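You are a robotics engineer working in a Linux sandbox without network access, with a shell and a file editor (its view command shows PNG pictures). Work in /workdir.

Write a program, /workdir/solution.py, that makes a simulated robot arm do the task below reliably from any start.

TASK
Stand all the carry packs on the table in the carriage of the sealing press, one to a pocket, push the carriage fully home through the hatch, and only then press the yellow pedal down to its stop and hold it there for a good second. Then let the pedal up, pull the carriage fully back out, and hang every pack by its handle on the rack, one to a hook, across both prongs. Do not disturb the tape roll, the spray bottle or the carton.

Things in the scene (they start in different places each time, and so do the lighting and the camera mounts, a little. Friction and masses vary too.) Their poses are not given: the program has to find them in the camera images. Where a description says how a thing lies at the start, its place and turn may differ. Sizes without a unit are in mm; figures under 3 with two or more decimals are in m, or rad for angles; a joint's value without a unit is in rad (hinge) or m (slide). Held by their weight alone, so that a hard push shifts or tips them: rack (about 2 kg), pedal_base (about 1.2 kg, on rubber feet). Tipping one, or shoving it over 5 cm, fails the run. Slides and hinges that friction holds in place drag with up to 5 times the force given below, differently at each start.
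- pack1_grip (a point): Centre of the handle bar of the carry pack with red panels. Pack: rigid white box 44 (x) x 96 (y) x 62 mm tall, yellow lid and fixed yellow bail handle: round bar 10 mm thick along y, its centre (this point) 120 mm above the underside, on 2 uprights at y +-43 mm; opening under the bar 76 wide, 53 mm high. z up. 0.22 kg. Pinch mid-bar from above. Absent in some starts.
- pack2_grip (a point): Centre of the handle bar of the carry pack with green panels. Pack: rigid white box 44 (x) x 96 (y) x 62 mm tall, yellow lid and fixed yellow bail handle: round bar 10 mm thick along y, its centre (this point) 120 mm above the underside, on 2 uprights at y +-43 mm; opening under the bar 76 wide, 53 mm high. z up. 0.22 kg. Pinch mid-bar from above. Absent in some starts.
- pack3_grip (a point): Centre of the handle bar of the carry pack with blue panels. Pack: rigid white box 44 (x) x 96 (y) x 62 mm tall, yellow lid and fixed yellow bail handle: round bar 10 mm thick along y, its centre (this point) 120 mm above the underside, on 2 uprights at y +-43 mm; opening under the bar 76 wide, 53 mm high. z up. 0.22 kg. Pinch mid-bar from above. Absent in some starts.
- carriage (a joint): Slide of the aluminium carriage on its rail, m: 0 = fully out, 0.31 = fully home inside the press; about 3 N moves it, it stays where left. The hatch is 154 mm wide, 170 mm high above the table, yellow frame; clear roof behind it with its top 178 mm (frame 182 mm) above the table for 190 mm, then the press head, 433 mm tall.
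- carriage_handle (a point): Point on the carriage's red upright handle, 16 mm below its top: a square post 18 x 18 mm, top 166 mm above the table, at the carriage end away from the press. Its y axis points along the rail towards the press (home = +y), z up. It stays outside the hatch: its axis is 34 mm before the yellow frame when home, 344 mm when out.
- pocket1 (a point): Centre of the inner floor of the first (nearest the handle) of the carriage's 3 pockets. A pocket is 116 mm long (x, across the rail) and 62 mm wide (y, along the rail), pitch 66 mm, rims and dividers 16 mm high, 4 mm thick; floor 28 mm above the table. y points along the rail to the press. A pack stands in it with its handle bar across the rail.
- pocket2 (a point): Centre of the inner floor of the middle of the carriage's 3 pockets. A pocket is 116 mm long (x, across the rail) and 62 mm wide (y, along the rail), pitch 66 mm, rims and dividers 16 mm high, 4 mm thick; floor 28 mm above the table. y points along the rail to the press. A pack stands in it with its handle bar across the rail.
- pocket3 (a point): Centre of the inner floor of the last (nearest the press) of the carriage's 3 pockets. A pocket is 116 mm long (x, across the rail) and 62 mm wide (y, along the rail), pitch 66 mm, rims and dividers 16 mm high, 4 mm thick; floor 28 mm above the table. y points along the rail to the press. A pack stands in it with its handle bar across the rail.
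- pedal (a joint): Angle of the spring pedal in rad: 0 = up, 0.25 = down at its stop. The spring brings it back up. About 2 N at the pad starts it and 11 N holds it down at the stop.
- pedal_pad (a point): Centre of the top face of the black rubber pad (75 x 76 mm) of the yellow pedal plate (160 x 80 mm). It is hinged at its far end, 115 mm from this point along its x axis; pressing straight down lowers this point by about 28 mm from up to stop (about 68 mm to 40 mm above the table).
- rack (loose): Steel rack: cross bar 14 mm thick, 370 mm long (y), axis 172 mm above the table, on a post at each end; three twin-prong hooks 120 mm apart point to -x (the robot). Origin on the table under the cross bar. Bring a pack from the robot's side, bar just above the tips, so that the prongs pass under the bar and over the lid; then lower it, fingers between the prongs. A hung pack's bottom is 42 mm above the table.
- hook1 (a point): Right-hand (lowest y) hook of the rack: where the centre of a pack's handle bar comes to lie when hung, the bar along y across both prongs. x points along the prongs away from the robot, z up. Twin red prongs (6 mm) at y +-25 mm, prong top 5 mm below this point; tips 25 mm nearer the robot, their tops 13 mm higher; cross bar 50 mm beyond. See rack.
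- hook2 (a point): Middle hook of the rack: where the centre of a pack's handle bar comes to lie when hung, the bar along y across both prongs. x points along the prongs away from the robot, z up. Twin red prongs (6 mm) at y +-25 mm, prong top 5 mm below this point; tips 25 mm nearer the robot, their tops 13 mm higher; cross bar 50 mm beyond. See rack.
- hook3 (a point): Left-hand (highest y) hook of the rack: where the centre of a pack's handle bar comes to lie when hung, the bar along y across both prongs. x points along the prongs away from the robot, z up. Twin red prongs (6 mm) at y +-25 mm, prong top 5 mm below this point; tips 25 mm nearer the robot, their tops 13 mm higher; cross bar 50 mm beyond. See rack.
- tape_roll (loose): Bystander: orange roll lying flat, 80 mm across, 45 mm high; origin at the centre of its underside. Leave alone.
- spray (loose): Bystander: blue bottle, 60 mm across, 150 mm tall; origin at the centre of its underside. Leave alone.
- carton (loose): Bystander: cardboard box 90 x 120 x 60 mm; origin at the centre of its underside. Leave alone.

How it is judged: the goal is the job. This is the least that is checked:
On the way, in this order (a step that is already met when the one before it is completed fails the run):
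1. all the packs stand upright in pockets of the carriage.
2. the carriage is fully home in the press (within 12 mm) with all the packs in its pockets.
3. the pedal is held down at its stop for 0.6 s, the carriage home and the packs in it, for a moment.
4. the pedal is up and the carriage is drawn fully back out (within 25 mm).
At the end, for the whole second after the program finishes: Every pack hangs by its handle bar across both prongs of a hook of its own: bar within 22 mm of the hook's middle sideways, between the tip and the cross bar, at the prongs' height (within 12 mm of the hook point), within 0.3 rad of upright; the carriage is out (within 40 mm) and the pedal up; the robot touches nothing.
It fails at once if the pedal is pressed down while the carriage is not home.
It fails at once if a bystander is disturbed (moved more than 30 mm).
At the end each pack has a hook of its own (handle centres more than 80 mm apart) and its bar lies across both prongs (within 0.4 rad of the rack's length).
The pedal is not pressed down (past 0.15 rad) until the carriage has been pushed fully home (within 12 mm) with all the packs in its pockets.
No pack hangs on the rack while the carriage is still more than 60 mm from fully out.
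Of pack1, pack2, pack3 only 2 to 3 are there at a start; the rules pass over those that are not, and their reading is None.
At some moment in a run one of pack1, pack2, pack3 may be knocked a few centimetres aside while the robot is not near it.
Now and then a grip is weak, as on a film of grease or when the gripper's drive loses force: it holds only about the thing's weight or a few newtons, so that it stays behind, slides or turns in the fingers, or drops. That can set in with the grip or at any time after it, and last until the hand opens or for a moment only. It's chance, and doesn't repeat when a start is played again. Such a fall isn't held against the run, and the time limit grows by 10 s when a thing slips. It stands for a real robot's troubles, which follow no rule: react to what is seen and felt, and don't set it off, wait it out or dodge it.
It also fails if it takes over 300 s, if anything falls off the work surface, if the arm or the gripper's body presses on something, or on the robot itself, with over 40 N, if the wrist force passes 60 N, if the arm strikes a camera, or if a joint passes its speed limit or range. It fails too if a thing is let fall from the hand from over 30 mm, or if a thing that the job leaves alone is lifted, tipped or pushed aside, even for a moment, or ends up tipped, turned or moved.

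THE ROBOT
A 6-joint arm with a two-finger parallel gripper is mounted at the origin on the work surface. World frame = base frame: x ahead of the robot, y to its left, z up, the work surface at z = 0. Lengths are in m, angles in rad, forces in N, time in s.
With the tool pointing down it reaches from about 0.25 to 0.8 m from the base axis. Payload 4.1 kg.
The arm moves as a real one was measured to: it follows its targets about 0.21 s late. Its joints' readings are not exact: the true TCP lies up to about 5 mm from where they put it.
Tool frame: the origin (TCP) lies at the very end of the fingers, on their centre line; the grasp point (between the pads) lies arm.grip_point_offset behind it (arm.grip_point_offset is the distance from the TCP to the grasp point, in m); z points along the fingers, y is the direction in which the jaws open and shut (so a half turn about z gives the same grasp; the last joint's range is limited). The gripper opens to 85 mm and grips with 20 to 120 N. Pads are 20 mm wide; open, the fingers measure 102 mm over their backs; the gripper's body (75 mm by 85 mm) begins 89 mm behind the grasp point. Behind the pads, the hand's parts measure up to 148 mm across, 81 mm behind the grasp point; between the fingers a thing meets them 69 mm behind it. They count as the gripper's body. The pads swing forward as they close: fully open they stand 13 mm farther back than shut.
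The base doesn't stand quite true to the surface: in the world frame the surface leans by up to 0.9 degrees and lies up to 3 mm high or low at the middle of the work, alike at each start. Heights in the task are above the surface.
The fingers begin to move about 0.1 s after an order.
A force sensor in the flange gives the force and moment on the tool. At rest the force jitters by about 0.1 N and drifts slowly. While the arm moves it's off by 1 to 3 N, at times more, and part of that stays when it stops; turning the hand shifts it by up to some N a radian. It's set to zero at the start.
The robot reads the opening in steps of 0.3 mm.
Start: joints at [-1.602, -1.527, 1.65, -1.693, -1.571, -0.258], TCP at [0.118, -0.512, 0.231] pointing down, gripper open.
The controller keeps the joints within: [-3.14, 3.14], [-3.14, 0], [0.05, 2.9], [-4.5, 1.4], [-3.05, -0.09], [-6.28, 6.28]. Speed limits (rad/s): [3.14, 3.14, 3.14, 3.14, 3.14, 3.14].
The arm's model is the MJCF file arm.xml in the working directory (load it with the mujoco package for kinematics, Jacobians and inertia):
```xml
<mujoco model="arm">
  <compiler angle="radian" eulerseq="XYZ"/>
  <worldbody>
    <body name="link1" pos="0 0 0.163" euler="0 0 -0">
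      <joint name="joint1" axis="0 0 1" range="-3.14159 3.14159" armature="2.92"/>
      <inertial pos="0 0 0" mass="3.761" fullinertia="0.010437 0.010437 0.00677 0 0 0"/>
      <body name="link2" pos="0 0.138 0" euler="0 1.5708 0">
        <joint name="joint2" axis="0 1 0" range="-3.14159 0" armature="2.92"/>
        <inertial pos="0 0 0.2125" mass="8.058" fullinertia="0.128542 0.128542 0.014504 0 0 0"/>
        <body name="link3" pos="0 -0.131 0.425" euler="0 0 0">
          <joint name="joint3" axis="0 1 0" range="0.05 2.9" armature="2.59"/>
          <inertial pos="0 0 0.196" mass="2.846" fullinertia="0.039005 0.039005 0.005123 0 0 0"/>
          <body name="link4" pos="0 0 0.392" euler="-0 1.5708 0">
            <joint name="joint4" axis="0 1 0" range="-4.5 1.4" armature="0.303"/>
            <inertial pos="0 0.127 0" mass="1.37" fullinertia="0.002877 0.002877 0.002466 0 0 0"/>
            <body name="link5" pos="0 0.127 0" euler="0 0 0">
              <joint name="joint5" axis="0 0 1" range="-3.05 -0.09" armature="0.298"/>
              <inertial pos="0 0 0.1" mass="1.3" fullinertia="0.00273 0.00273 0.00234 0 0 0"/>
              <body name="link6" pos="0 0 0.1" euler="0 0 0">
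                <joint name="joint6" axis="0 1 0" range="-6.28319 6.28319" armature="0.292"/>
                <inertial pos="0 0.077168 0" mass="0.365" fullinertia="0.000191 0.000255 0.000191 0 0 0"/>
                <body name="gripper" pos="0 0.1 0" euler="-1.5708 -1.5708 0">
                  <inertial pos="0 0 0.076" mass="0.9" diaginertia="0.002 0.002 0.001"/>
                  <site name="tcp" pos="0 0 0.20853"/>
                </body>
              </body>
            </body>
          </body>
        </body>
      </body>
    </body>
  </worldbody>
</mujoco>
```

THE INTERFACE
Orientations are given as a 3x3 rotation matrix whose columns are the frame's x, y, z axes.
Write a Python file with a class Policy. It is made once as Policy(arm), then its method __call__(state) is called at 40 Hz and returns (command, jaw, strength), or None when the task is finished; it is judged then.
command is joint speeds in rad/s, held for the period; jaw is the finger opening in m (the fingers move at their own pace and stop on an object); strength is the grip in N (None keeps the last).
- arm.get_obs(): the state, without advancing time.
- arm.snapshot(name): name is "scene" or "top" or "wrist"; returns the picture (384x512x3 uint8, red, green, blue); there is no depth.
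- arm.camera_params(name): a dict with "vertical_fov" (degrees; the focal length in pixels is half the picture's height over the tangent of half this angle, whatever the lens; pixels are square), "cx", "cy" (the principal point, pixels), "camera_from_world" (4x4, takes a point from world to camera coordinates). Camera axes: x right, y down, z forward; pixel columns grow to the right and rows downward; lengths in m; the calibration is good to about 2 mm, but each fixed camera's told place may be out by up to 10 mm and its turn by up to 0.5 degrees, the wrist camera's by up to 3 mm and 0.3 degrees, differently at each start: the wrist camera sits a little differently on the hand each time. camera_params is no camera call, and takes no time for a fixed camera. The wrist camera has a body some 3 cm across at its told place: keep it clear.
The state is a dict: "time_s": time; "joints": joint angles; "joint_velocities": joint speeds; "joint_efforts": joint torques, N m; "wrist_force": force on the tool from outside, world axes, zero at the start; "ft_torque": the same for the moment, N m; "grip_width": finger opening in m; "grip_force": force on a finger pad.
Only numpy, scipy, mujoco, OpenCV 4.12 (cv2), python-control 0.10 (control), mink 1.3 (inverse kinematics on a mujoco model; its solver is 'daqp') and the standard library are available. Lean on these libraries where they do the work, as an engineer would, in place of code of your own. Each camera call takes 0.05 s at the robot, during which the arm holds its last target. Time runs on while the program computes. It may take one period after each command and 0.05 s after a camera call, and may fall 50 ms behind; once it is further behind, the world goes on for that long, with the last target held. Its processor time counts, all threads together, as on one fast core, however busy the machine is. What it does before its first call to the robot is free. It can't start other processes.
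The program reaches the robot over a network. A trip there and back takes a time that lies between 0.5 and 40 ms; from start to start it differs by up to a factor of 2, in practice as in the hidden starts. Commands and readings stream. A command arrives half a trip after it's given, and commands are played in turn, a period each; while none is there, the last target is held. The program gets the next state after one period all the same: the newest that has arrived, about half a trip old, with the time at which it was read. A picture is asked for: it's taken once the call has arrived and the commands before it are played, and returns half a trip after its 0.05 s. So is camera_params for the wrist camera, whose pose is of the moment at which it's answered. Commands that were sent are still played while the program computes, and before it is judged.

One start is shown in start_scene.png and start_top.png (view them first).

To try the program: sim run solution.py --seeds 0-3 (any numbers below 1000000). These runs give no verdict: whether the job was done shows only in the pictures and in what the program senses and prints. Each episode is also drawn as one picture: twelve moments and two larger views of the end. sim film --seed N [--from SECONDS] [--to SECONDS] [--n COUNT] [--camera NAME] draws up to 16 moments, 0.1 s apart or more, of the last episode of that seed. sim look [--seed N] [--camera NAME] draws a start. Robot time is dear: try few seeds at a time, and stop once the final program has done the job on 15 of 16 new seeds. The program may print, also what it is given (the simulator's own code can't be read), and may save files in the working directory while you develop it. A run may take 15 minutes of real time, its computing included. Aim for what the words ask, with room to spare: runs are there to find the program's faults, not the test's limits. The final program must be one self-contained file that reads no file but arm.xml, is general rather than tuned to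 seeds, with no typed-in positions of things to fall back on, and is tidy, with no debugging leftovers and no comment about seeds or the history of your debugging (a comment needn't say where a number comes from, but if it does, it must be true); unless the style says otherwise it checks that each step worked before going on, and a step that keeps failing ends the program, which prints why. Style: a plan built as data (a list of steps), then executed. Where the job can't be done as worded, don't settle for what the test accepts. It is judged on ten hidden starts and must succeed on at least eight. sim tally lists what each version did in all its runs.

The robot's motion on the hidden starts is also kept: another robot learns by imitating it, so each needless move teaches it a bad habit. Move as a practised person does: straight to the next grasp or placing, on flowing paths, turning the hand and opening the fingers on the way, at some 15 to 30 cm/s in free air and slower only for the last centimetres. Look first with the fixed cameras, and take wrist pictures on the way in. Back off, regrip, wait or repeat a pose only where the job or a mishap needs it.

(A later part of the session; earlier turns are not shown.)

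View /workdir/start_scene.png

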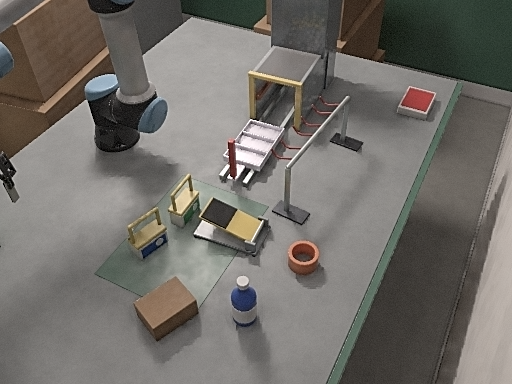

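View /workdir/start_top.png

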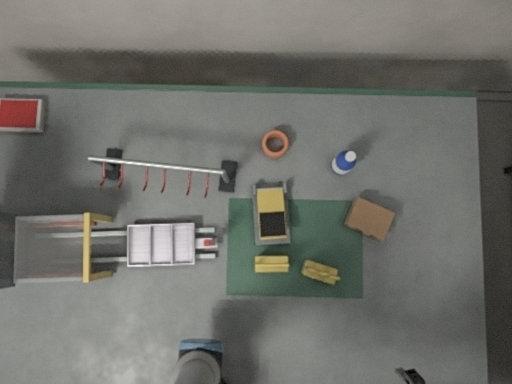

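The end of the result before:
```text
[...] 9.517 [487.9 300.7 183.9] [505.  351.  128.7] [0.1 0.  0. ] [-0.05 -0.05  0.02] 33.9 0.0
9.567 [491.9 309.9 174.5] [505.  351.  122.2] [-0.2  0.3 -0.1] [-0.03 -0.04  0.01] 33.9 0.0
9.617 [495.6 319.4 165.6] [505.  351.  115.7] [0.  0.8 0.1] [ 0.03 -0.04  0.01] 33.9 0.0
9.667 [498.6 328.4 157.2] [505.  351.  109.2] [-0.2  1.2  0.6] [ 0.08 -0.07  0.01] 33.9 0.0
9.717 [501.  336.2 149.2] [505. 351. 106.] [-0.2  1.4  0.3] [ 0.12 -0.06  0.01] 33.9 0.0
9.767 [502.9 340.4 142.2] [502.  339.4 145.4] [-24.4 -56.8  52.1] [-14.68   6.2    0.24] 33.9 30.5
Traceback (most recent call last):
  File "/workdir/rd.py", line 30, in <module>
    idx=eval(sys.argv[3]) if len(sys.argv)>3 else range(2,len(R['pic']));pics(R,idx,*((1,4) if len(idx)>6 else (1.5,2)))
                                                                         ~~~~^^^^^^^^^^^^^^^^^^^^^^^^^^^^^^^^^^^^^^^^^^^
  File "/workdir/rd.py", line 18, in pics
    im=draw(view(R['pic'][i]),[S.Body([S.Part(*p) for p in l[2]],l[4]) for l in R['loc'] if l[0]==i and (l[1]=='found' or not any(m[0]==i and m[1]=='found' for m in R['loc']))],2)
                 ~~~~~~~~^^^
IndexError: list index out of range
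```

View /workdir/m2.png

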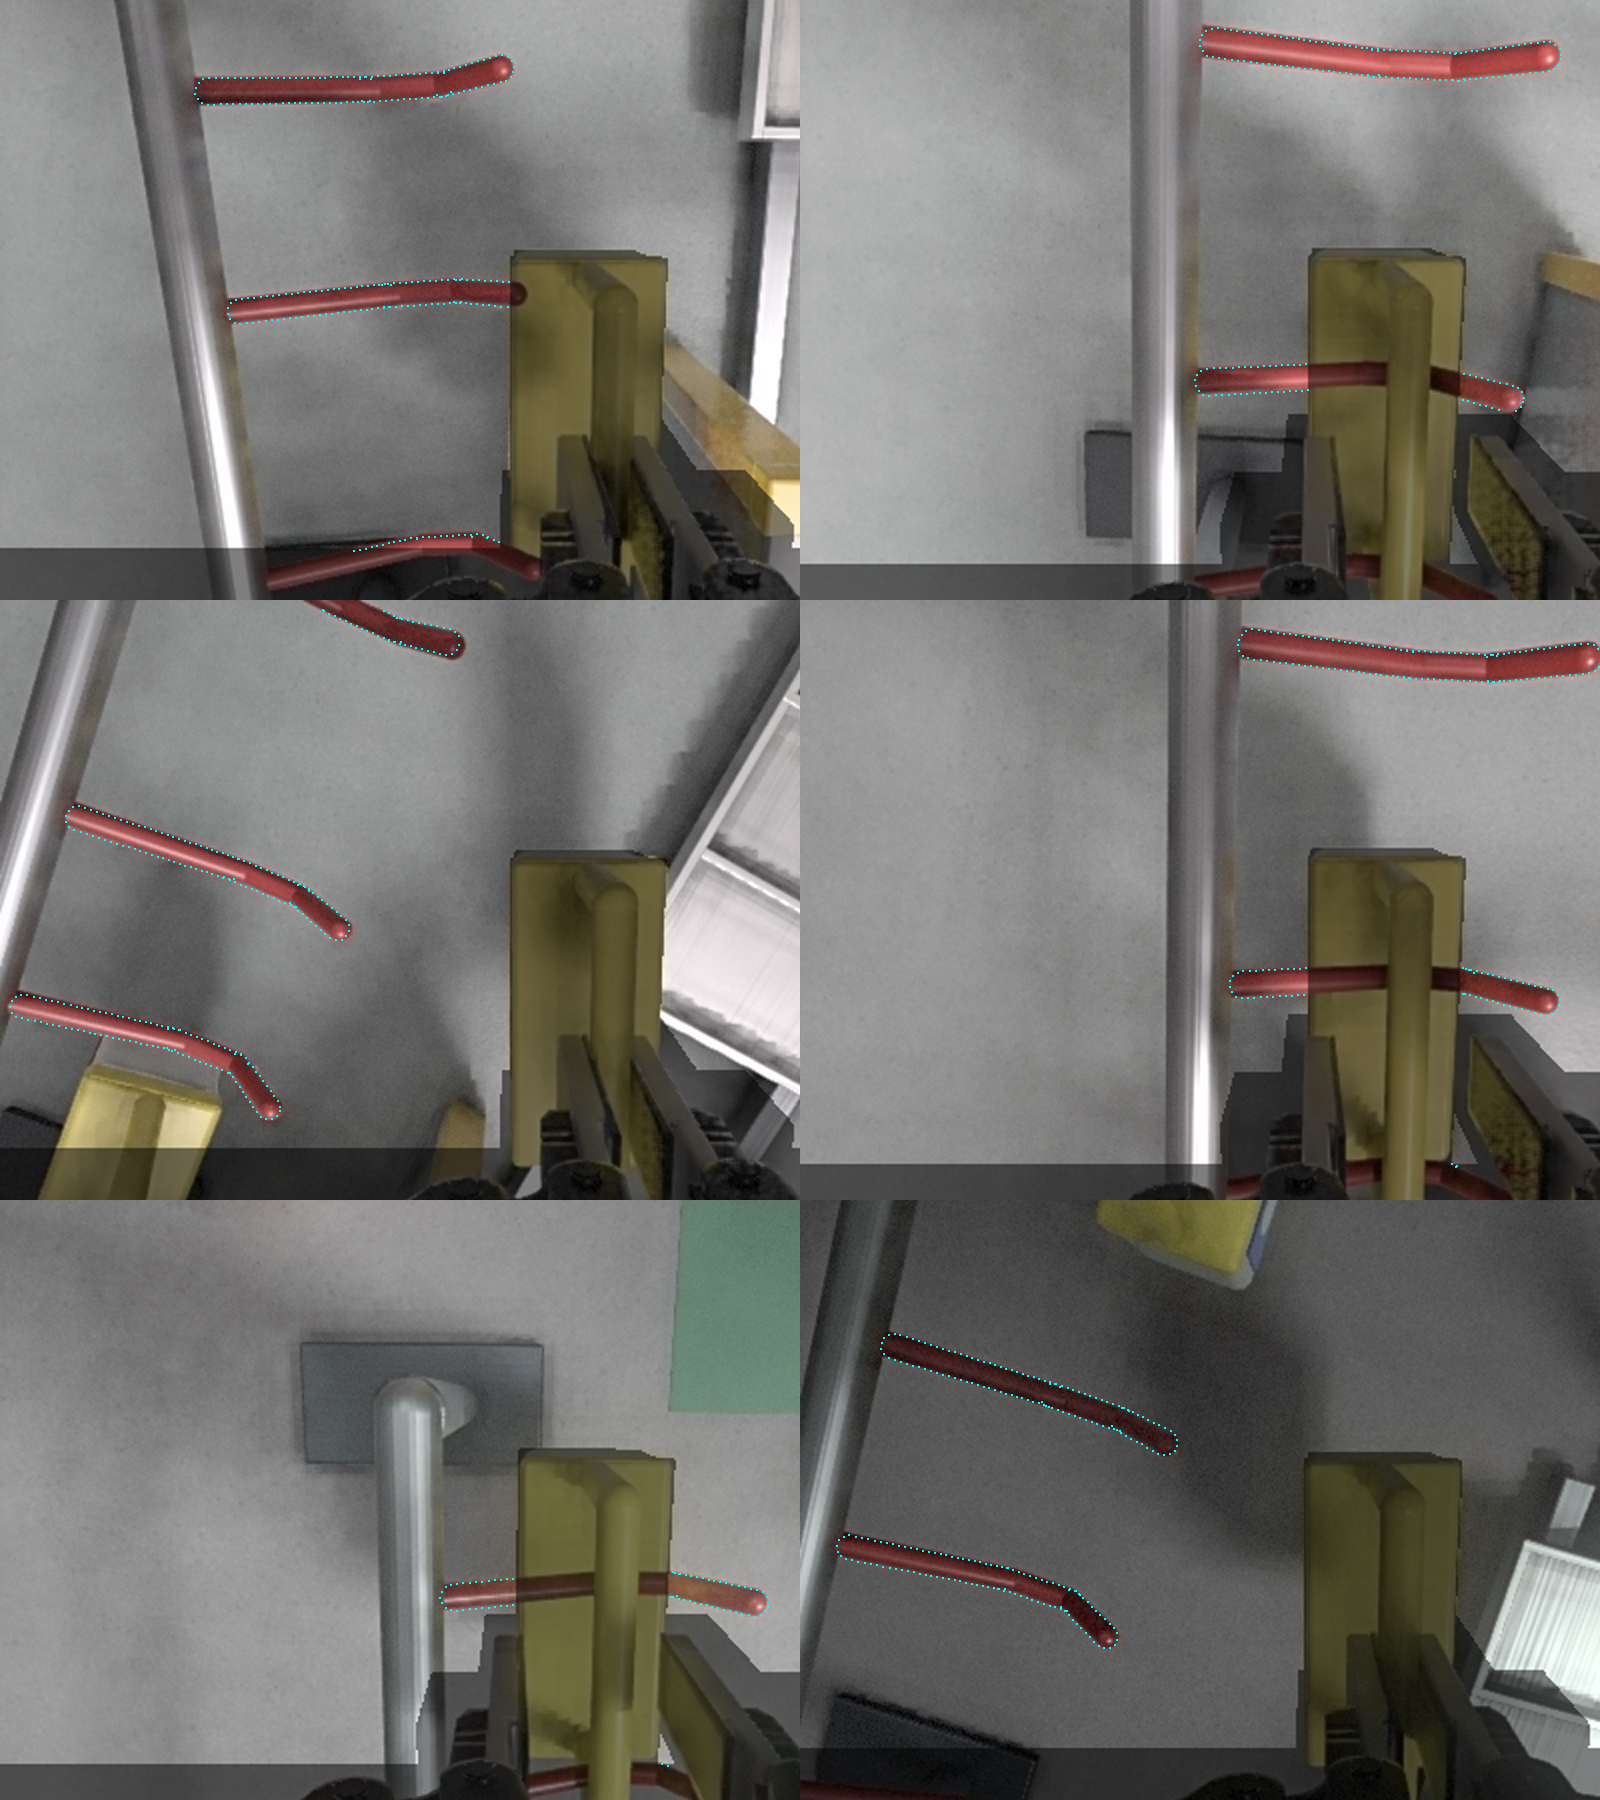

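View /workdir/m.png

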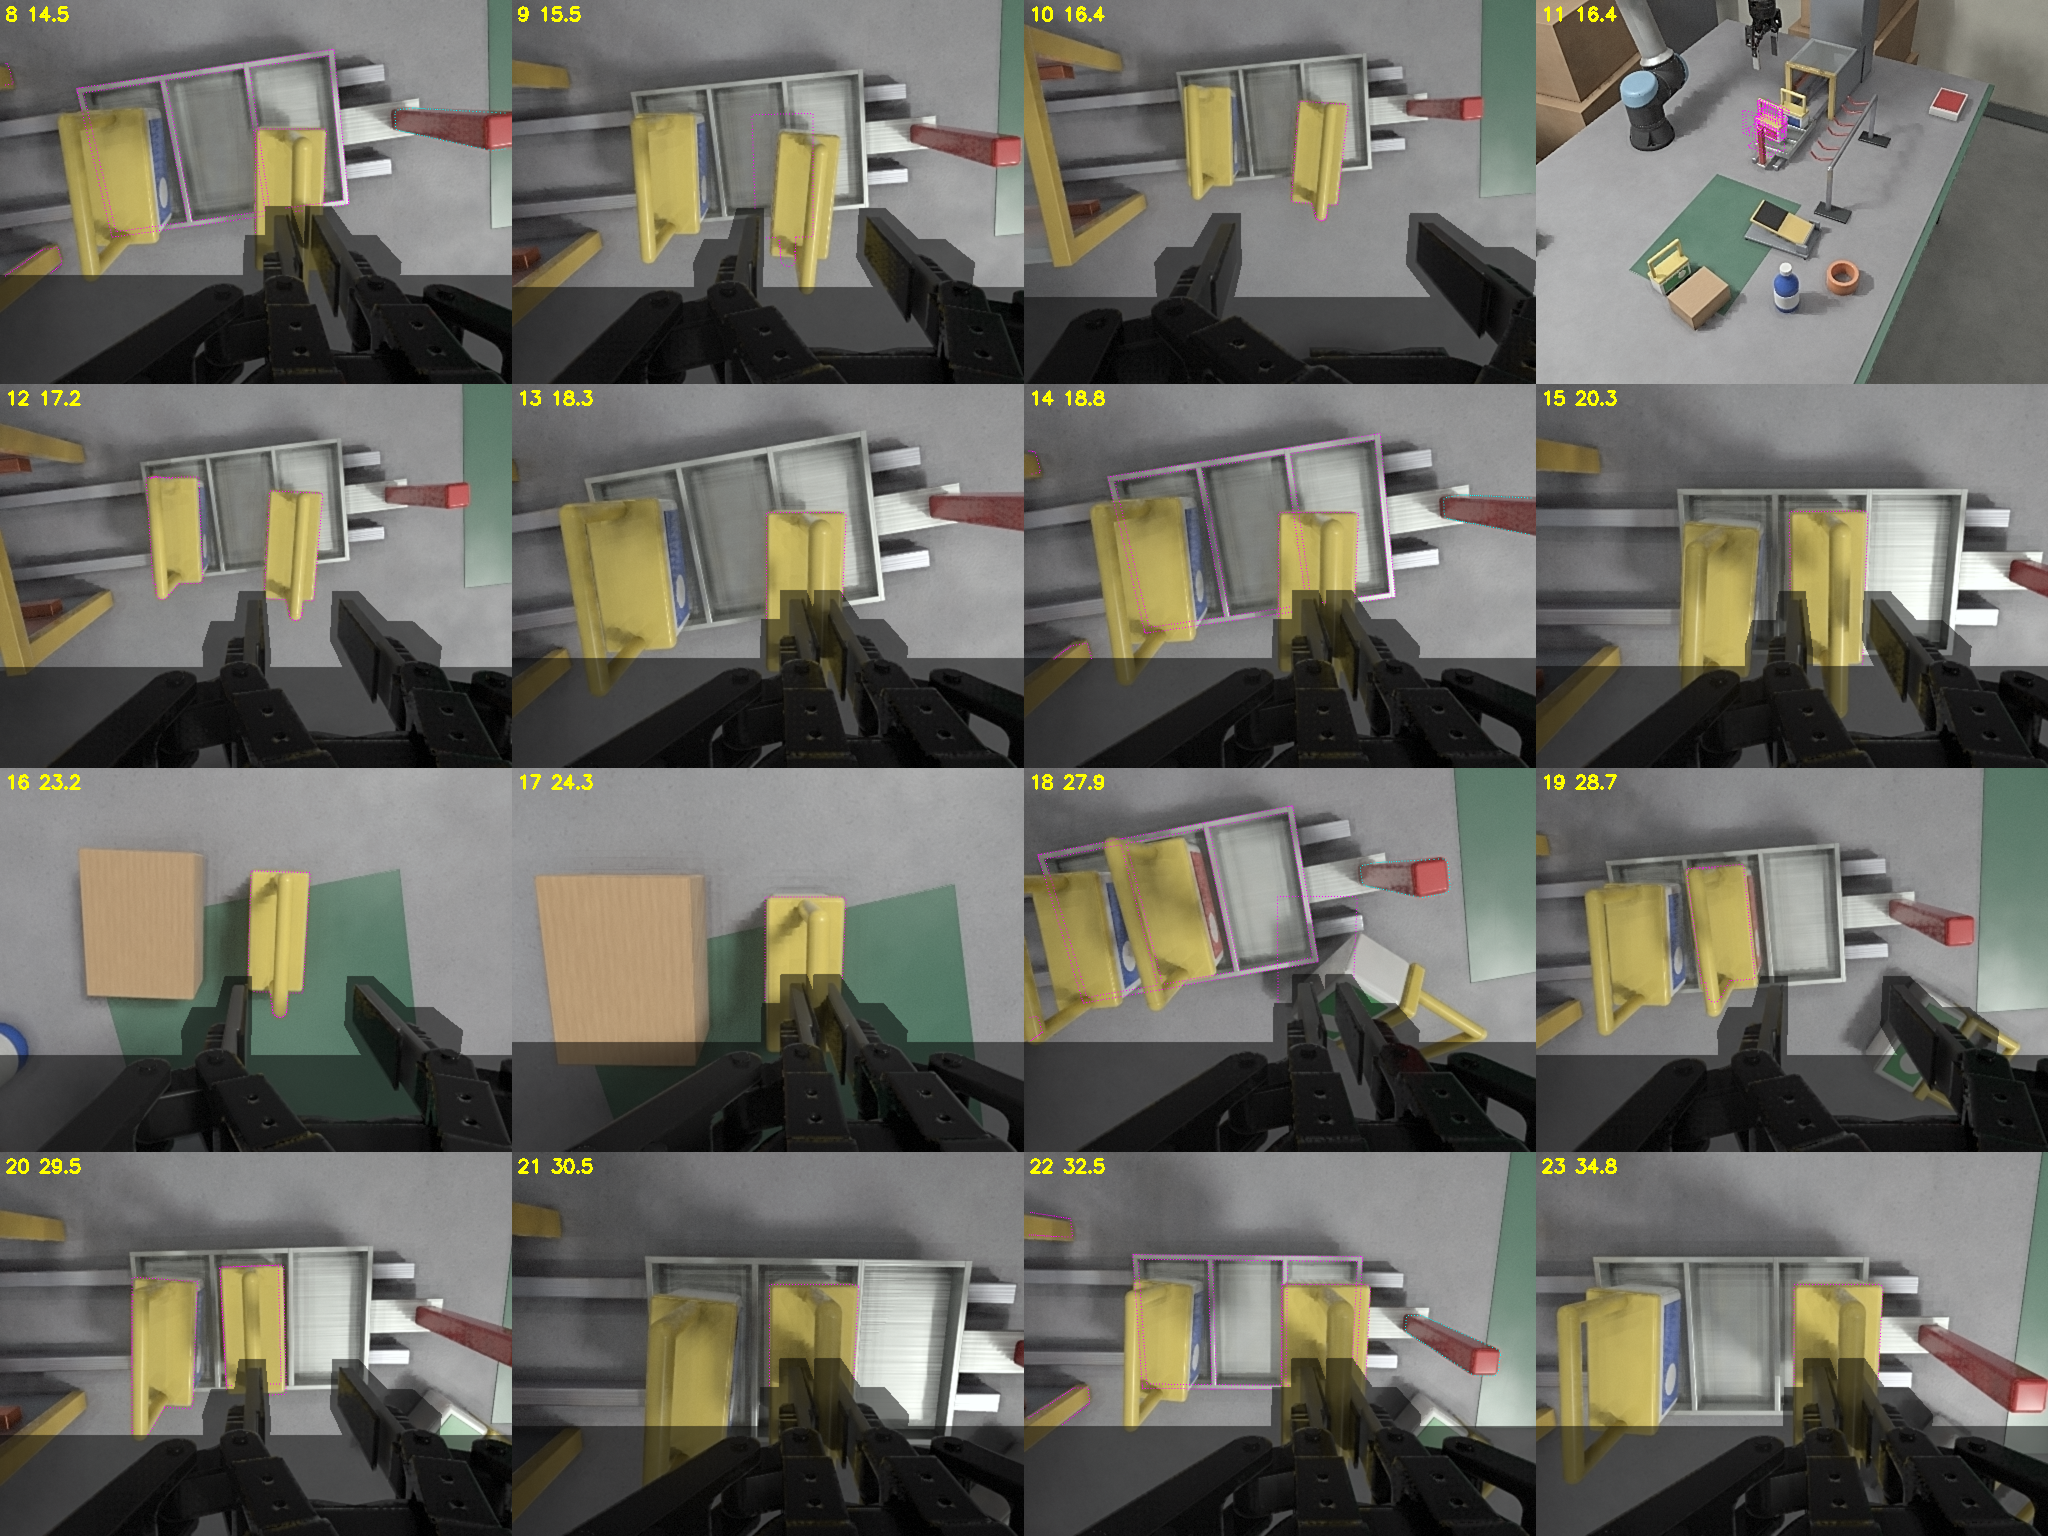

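```bash
cd /workdir; python rd.py 5217 12.75 13.25; echo; python rd.py 5217 21.7 22.15; echo; python rd.py 5217 32.2 32.8; echo;  python rd.py 5214 19.9 20.45;  python rd.py 5214 | grep -v -E "pack ag|route" | tail -25; python rd.py 5210 p "range(4,7)"; cp m.png m2.png;  python rd.py 5217 p "range(5,14)"
```

View /workdir/m2.png

View /workdir/m.png

```text
12.750 [446.3 168.1 167.9] [453.8 197.4 157.7] [-3.   3.2 -1.7] [ 0.08 -0.05  0.13] 7.8 25.9
12.775 [446.9 170.8 167.6] [453.8 197.4 156.7] [-3.6  2.  -1.5] [-0.03 -0.02  0.15] 7.8 25.9
12.800 [447.5 173.4 167.2] [453.8 197.4 155.2] [-3.   2.5 -1.8] [-0.04 -0.03  0.14] 7.8 25.9
12.825 [448.1 176.1 166.8] [453.8 197.4 153.7] [-3.1  2.4 -1.8] [-0.04 -0.03  0.14] 7.8 25.9
12.850 [448.8 178.7 166.2] [453.8 197.4 152.3] [-3.   2.4 -1.7] [-0.02 -0.02  0.13] 7.8 25.9
12.875 [449.5 181.3 165.5] [453.8 197.4 150.8] [-3.   2.8 -1.8] [ 0.   -0.04  0.14] 9.2 8.2
12.900 [450.1 183.9 164.8] [453.8 197.4 149.3] [-3.5  3.   0.7] [ 0.01 -0.05  0.16] 11.2 0.0
12.925 [450.8 186.3 164. ] [453.8 197.4 147.8] [-3.8  3.4  0.7] [ 0.03 -0.05  0.16] 11.5 0.0
12.950 [451.4 188.5 163.1] [453.8 197.4 146.3] [-8.5 13.9 -0.3] [1.76 0.75 0.13] 11.5 0.0
12.975 [451.8 190.5 162.1] [453.8 197.4 144.8] [-3.4  3.1 -0.3] [ 0.04 -0.02  0.14] 11.5 0.0
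13.000 [452.3 192.1 161.2] [453.8 197.4 143.3] [-3.5  3.9  1.2] [ 0.2  -0.14  0.14] 11.5 0.4
13.025 [452.8 193.5 160.1] [452.4 192.3 161. ] [-3.9  4.6  2. ] [ 0.31 -0.13  0.13] 11.5 0.9
13.050 [453.1 194.6 159.1] [452.  191.1 161.8] [-4.2  4.2  0.2] [ 0.21 -0.1   0.16] 11.5 0.3
13.075 [453.3 195.4 157.9] [451.7 189.9 162.4] [-3.7  4.4  0.3] [ 0.25 -0.05  0.15] 11.5 0.3
13.100 [453.4 195.9 157. ] [451.4 188.7 163. ] [-4.1  5.1 -1.1] [ 0.31 -0.04  0.15] 11.5 0.3
13.125 [453.2 196.  156.4] [451.1 187.4 163.6] [-4.   5.  -0.9] [ 0.3  -0.04  0.15] 10.2 0.2
13.150 [453.2 195.9 156.5] [450.8 186.1 164. ] [-4.1  4.3  0.6] [ 0.25 -0.03  0.15] 7.1 26.2
13.175 [453.1 195.6 156.8] [450.4 184.8 164.4] [-4.   3.4 -2.4] [ 0.02 -0.07  0.16] 7.1 26.0
13.200 [453.  195.2 157.2] [450.1 183.6 164.9] [-4.2  3.4 -2.2] [ 0.06 -0.06  0.15] 7.1 26.0
13.225 [452.9 194.8 157.7] [449.7 182.3 165.2] [-3.7  3.3 -2.2] [ 0.07 -0.04  0.14] 7.1 26.0
13.250 [452.8 194.4 158.2] [449.4 181.  165.6] [-3.9  3.  -2.2] [ 0.02 -0.04  0.14] 7.1 26.0

21.717 [407.   80.9 173.3] [448.4 131.3 160.9] [-3.1  2.6 -2.7] [-0.01 -0.02  0.14] 7.8 25.7
21.742 [410.1  84.9 172.9] [449.4 131.3 164.8] [-3.7  2.8 -2.2] [-0.   -0.02  0.14] 7.8 25.7
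21.825 [420.5  97.8 171. ] [450.5 131.3 168.6] [-2.3  3.9 -3.3] [ 0.08 -0.15  0.14] 7.8 25.7
21.850 [423.2 101.2 170.3] [450.5 131.3 167.6] [-2.6  3.7 -1. ] [ 0.11 -0.1   0.15] 10.2 0.1
21.875 [425.7 104.2 169.7] [450.5 131.3 166.6] [-3.7  3.1  0.5] [ 0.04 -0.07  0.15] 11.2 0.0
21.900 [428.  107.1 169.1] [450.5 131.3 165.6] [-3.7  1.9  0.8] [ 0.01 -0.05  0.15] 11.5 0.0
21.925 [430.3 109.9 168.5] [429.2 108.5 168.8] [-4.   1.6  1. ] [-0.21 -0.    0.16] 11.5 0.0
21.950 [432.6 112.6 167.9] [428.  107.1 169.1] [-3.9  1.7 -0.4] [ 0.11 -0.08  0.17] 11.5 0.6
21.975 [434.8 115.3 167.3] [426.8 105.6 169.4] [-3.9  2.5  0.5] [ 0.01 -0.09  0.16] 11.5 0.0
22.000 [436.6 117.3 166.8] [425.7 104.2 169.7] [-1.1  6.4 -0.5] [ 0.48 -0.45  0.16] 11.5 0.0
22.025 [437.2 118.  166.6] [424.5 102.7 170. ] [-2.   5.2 -0.4] [ 0.25 -0.28  0.15] 11.5 0.0
22.050 [436.9 117.7 166.6] [423.3 101.3 170.3] [-2.8  4.  -0.3] [ 0.11 -0.16  0.14] 11.5 0.0
22.075 [436.3 117.  166.7] [422.2  99.8 170.6] [-3.3  2.7 -0.5] [-0.01 -0.11  0.14] 10.2 0.0
22.100 [435.4 116.  166.9] [421.   98.4 170.9] [-3.1  2.7 -2.2] [ 0.04 -0.12  0.16] 6.8 11.9
22.125 [434.5 115.  167.1] [419.8  97.  171.1] [-3.7  3.4 -2.8] [ 0.11 -0.09  0.14] 5.4 22.3
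22.150 [433.5 113.9 167.3] [418.7  95.5 171.4] [-4.2  3.7 -2.2] [ 0.07 -0.07  0.15] 5.4 22.2

32.217 [438.2  63.2 164.8] [445.8  65.4 153.8] [-3.8  4.1 -3.1] [ 0.03 -0.18  0.17] 7.8 25.8
32.242 [440.   63.8 164.7] [445.8  65.4 152.3] [-3.5  3.8 -3.3] [ 0.03 -0.2   0.17] 7.8 25.8
32.267 [441.5  64.2 164.5] [445.8  65.4 150.8] [-3.3  3.5 -2.8] [ 0.02 -0.19  0.16] 7.8 25.8
32.292 [442.7  64.6 164.3] [445.8  65.4 149.3] [-3.2  3.1 -2.3] [ 0.02 -0.17  0.15] 7.8 25.8
32.317 [443.5  64.8 163.9] [445.8  65.4 147.8] [-3.7  3.1 -2.2] [ 0.02 -0.13  0.14] 9.2 8.3
32.342 [444.2  65.  163.4] [445.8  65.4 146.3] [-3.3  3.2  0.4] [-0.   -0.09  0.14] 11.2 0.0
32.367 [444.7  65.1 162.8] [445.8  65.4 144.8] [-4.   2.9  0.7] [-0.   -0.08  0.15] 11.5 0.0
32.392 [445.1  65.1 161.9] [445.8  65.4 143.3] [-3.9  2.9  0.6] [-0.01 -0.08  0.17] 11.5 0.0
32.417 [445.3  65.2 160.9] [445.8  65.4 141.8] [-4.2  3.1  0.1] [-0.01 -0.06  0.15] 11.5 0.0
32.442 [445.4  65.2 159.7] [445.8  65.4 140.9] [-4.1  3.2  0.5] [-0.   -0.05  0.16] 11.5 0.0
32.467 [445.5  65.3 158.5] [445.8  65.4 140.5] [-3.6  3.7  0.6] [-0.   -0.05  0.15] 11.5 0.0
32.492 [445.6  65.3 157.2] [445.8  65.4 140. ] [-4.3  3.4  0.3] [-0.   -0.05  0.15] 11.5 0.0
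32.517 [445.7  65.3 155.9] [445.8  65.4 139.6] [-4.5  3.5  0.4] [-0.01 -0.03  0.16] 11.5 0.0
32.542 [445.7  65.3 154.5] [445.8  65.4 139.1] [-4.3  2.9  0.2] [-0.01 -0.03  0.16] 11.5 0.0
32.567 [445.8  65.4 153.1] [445.7  65.3 155.1] [-12.1   9.9  38.8] [2.43 2.44 0.2 ] 10.2 20.2
32.592 [446.7  65.7 152.7] [445.6  65.3 157. ] [-10.8  11.6  51.3] [2.93 2.05 0.21] 6.8 25.4
32.617 [447.5  65.9 152.4] [445.8  65.4 153.2] [-11.8  13.5  64.1] [3.57 2.34 0.21] 3.1 31.7
32.642 [448.2  66.  152.3] [445.8  65.4 153.2] [-11.9  13.9  67.5] [3.54 2.37 0.21] 0.7 33.7
32.667 [448.4  66.  152.4] [445.8  65.4 153.2] [-11.8  12.3  60. ] [3.05 2.25 0.21] 0.0 30.0
32.692 [448.3  66.  152.5] [445.8  65.4 153.2] [-7.9 10.9 48.9] [2.6  1.09 0.19] 0.0 24.4
32.717 [448.2  65.9 152.8] [445.8  65.4 153.2] [-3.7  9.3 37.7] [ 2.05 -0.11  0.17] 0.0 18.9
32.742 [448.1  65.8 153. ] [445.8  65.4 153.2] [ 0.4  6.6 26.6] [ 1.21 -1.4   0.15] 1.4 13.5
32.767 [448.   65.4 153.2] [445.8  65.4 153.2] [-0.5 -1.9 24.8] [-1.28 -1.1   0.14] 4.7 12.4
32.792 [447.8  65.  153.5] [445.9  65.4 157.7] [-0.8 -1.6 24.2] [-1.24 -1.01  0.14] 8.5 12.1

19.908 [493.2 107.9 164.3] [497.6 109.3 150.7] [ 1.7 -0.4 -1.6] [ 0.03 -0.17 -0.05] 7.8 25.8
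19.933 [494.4 108.3 164.1] [497.6 109.3 149.2] [ 1.8 -0.3 -1.4] [ 0.03 -0.17 -0.06] 7.8 25.8
19.958 [495.3 108.6 163.8] [497.6 109.3 147.7] [ 1.9 -0.7 -1.5] [ 0.01 -0.15 -0.06] 7.8 25.8
19.983 [496.  108.8 163.3] [497.6 109.3 146.2] [ 1.6 -0.6 -1.5] [ 0.01 -0.13 -0.05] 7.8 25.8
20.008 [496.5 109.  162.7] [497.6 109.3 144.7] [ 1.  -0.9 -1.3] [ 0.   -0.11 -0.05] 7.8 25.8
20.033 [496.8 109.1 161.8] [497.6 109.3 143.2] [ 1.2 -0.6 -1.2] [-0.   -0.08 -0.05] 9.2 8.3
20.058 [497.  109.1 160.8] [497.6 109.3 141.7] [ 1.4 -0.8  0.1] [-0.01 -0.07 -0.05] 11.2 0.0
20.083 [497.2 109.2 159.7] [497.6 109.3 140.9] [ 1.2 -0.8  0.3] [-0.   -0.07 -0.05] 11.5 0.0
20.108 [497.3 109.2 158.4] [497.6 109.3 140.5] [ 1.2 -0.6  0.1] [-0.01 -0.06 -0.04] 11.5 0.0
20.133 [497.4 109.2 157.1] [497.6 109.3 140. ] [ 1.4 -0.6  0. ] [-0.01 -0.05 -0.05] 11.5 0.0
20.158 [497.5 109.2 155.8] [497.6 109.3 139.6] [ 1.6 -0.6  0.3] [-0.01 -0.06 -0.05] 11.5 0.0
20.183 [497.5 109.3 154.4] [497.6 109.3 139.1] [ 1.5 -0.5 -0.4] [-0.01 -0.05 -0.05] 11.5 0.0
20.208 [497.6 109.3 152.9] [497.5 109.3 154.9] [ 0.8 -0.9  4.7] [ 0.09 -0.05 -0.05] 11.5 3.2
20.233 [498.  109.3 152. ] [497.4 109.2 156.9] [-7.4 -0.2 42. ] [0.46 2.62 0.01] 11.5 20.6
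20.258 [498.7 109.4 151.8] [497.3 109.2 158.9] [-8.6 -0.3 54.2] [0.53 3.1  0.03] 11.5 26.8
20.283 [499.3 109.4 151.7] [497.  109.1 160.9] [-8.1  5.3 58.9] [2.12 2.94 0.03] 10.2 29.3
20.308 [499.7 109.8 151.9] [496.4 109.  162.7] [-4.9  7.7 50. ] [2.69 1.77 0.  ] 6.8 25.0
20.333 [499.7 110.  152.2] [497.5 109.3 153.7] [-1.6  6.4 42.2] [ 2.19  0.92 -0.04] 3.1 20.9
20.358 [499.7 109.9 152.6] [497.5 109.3 153.7] [ 2.   4.3 31.7] [ 1.57 -0.13 -0.04] 0.7 15.6
20.383 [499.5 109.8 152.8] [497.5 109.3 153.7] [ 4.8  3.2 23.1] [ 1.2  -1.03 -0.06] 0.0 11.3
20.408 [499.3 109.7 153. ] [497.5 109.3 153.7] [ 3.5  2.1 14.4] [ 0.76 -0.63 -0.06] 0.0 6.9
20.433 [498.8 109.6 153.2] [497.5 109.3 153.7] [2.1 1.3 6.7] [ 0.43 -0.32 -0.05] 0.0 3.4
   pic23 held d=[-0.   1.2 -7.   7.8  8.6  0. ]
   pic23 rack ag=1.00 d=[ 0.9 -1.6 -0.  -0.   0.   0.1]
   43.81 feel True to-end=[-0.1 -0.   7.9]
44.3 pick 1 None
   pic26 held d=[-0.8  0.3 -3.8 -0.   0.  -0. ]
46.9 hang 1 1
48.3 DROP
   pic27 held d=[-0.   0.3 -5.5  5.   1.9 -0. ]
   pic27 rack ag=1.00 d=[ 1.1 -0.1 -0.  -0.   0.  -0.2]
48.7 s: hang: the pack slipped from the fingers.
48.7 back_off  None
49.1 find 1 None
   REDISCOVER True lean=0.01 [ 0.61   0.106 -0.   ] u=[0.01 0.   1.  ]
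49.5 pick 1 None
   pic30 held d=[-0.6  0.8 -4.9  0.  -0.   0. ]
51.1 hang 1 1
   pic31 held d=[-0.   0.5 -4.9  4.1  9.2 -0. ]
   pic31 rack ag=0.99 d=[ 0.5  0.9  0.  -0.  -0.   1.2]
52.0 DROP
52.4 s: hang: the pack slipped from the fingers.
52.4 back_off  None
52.9 find 1 None
   REDISCOVER True lean=0.01 [0.671 0.111 0.041] u=[0.01 0.   1.  ]
53.2 finish  None
Done: 2 packs sealed and hung.
```

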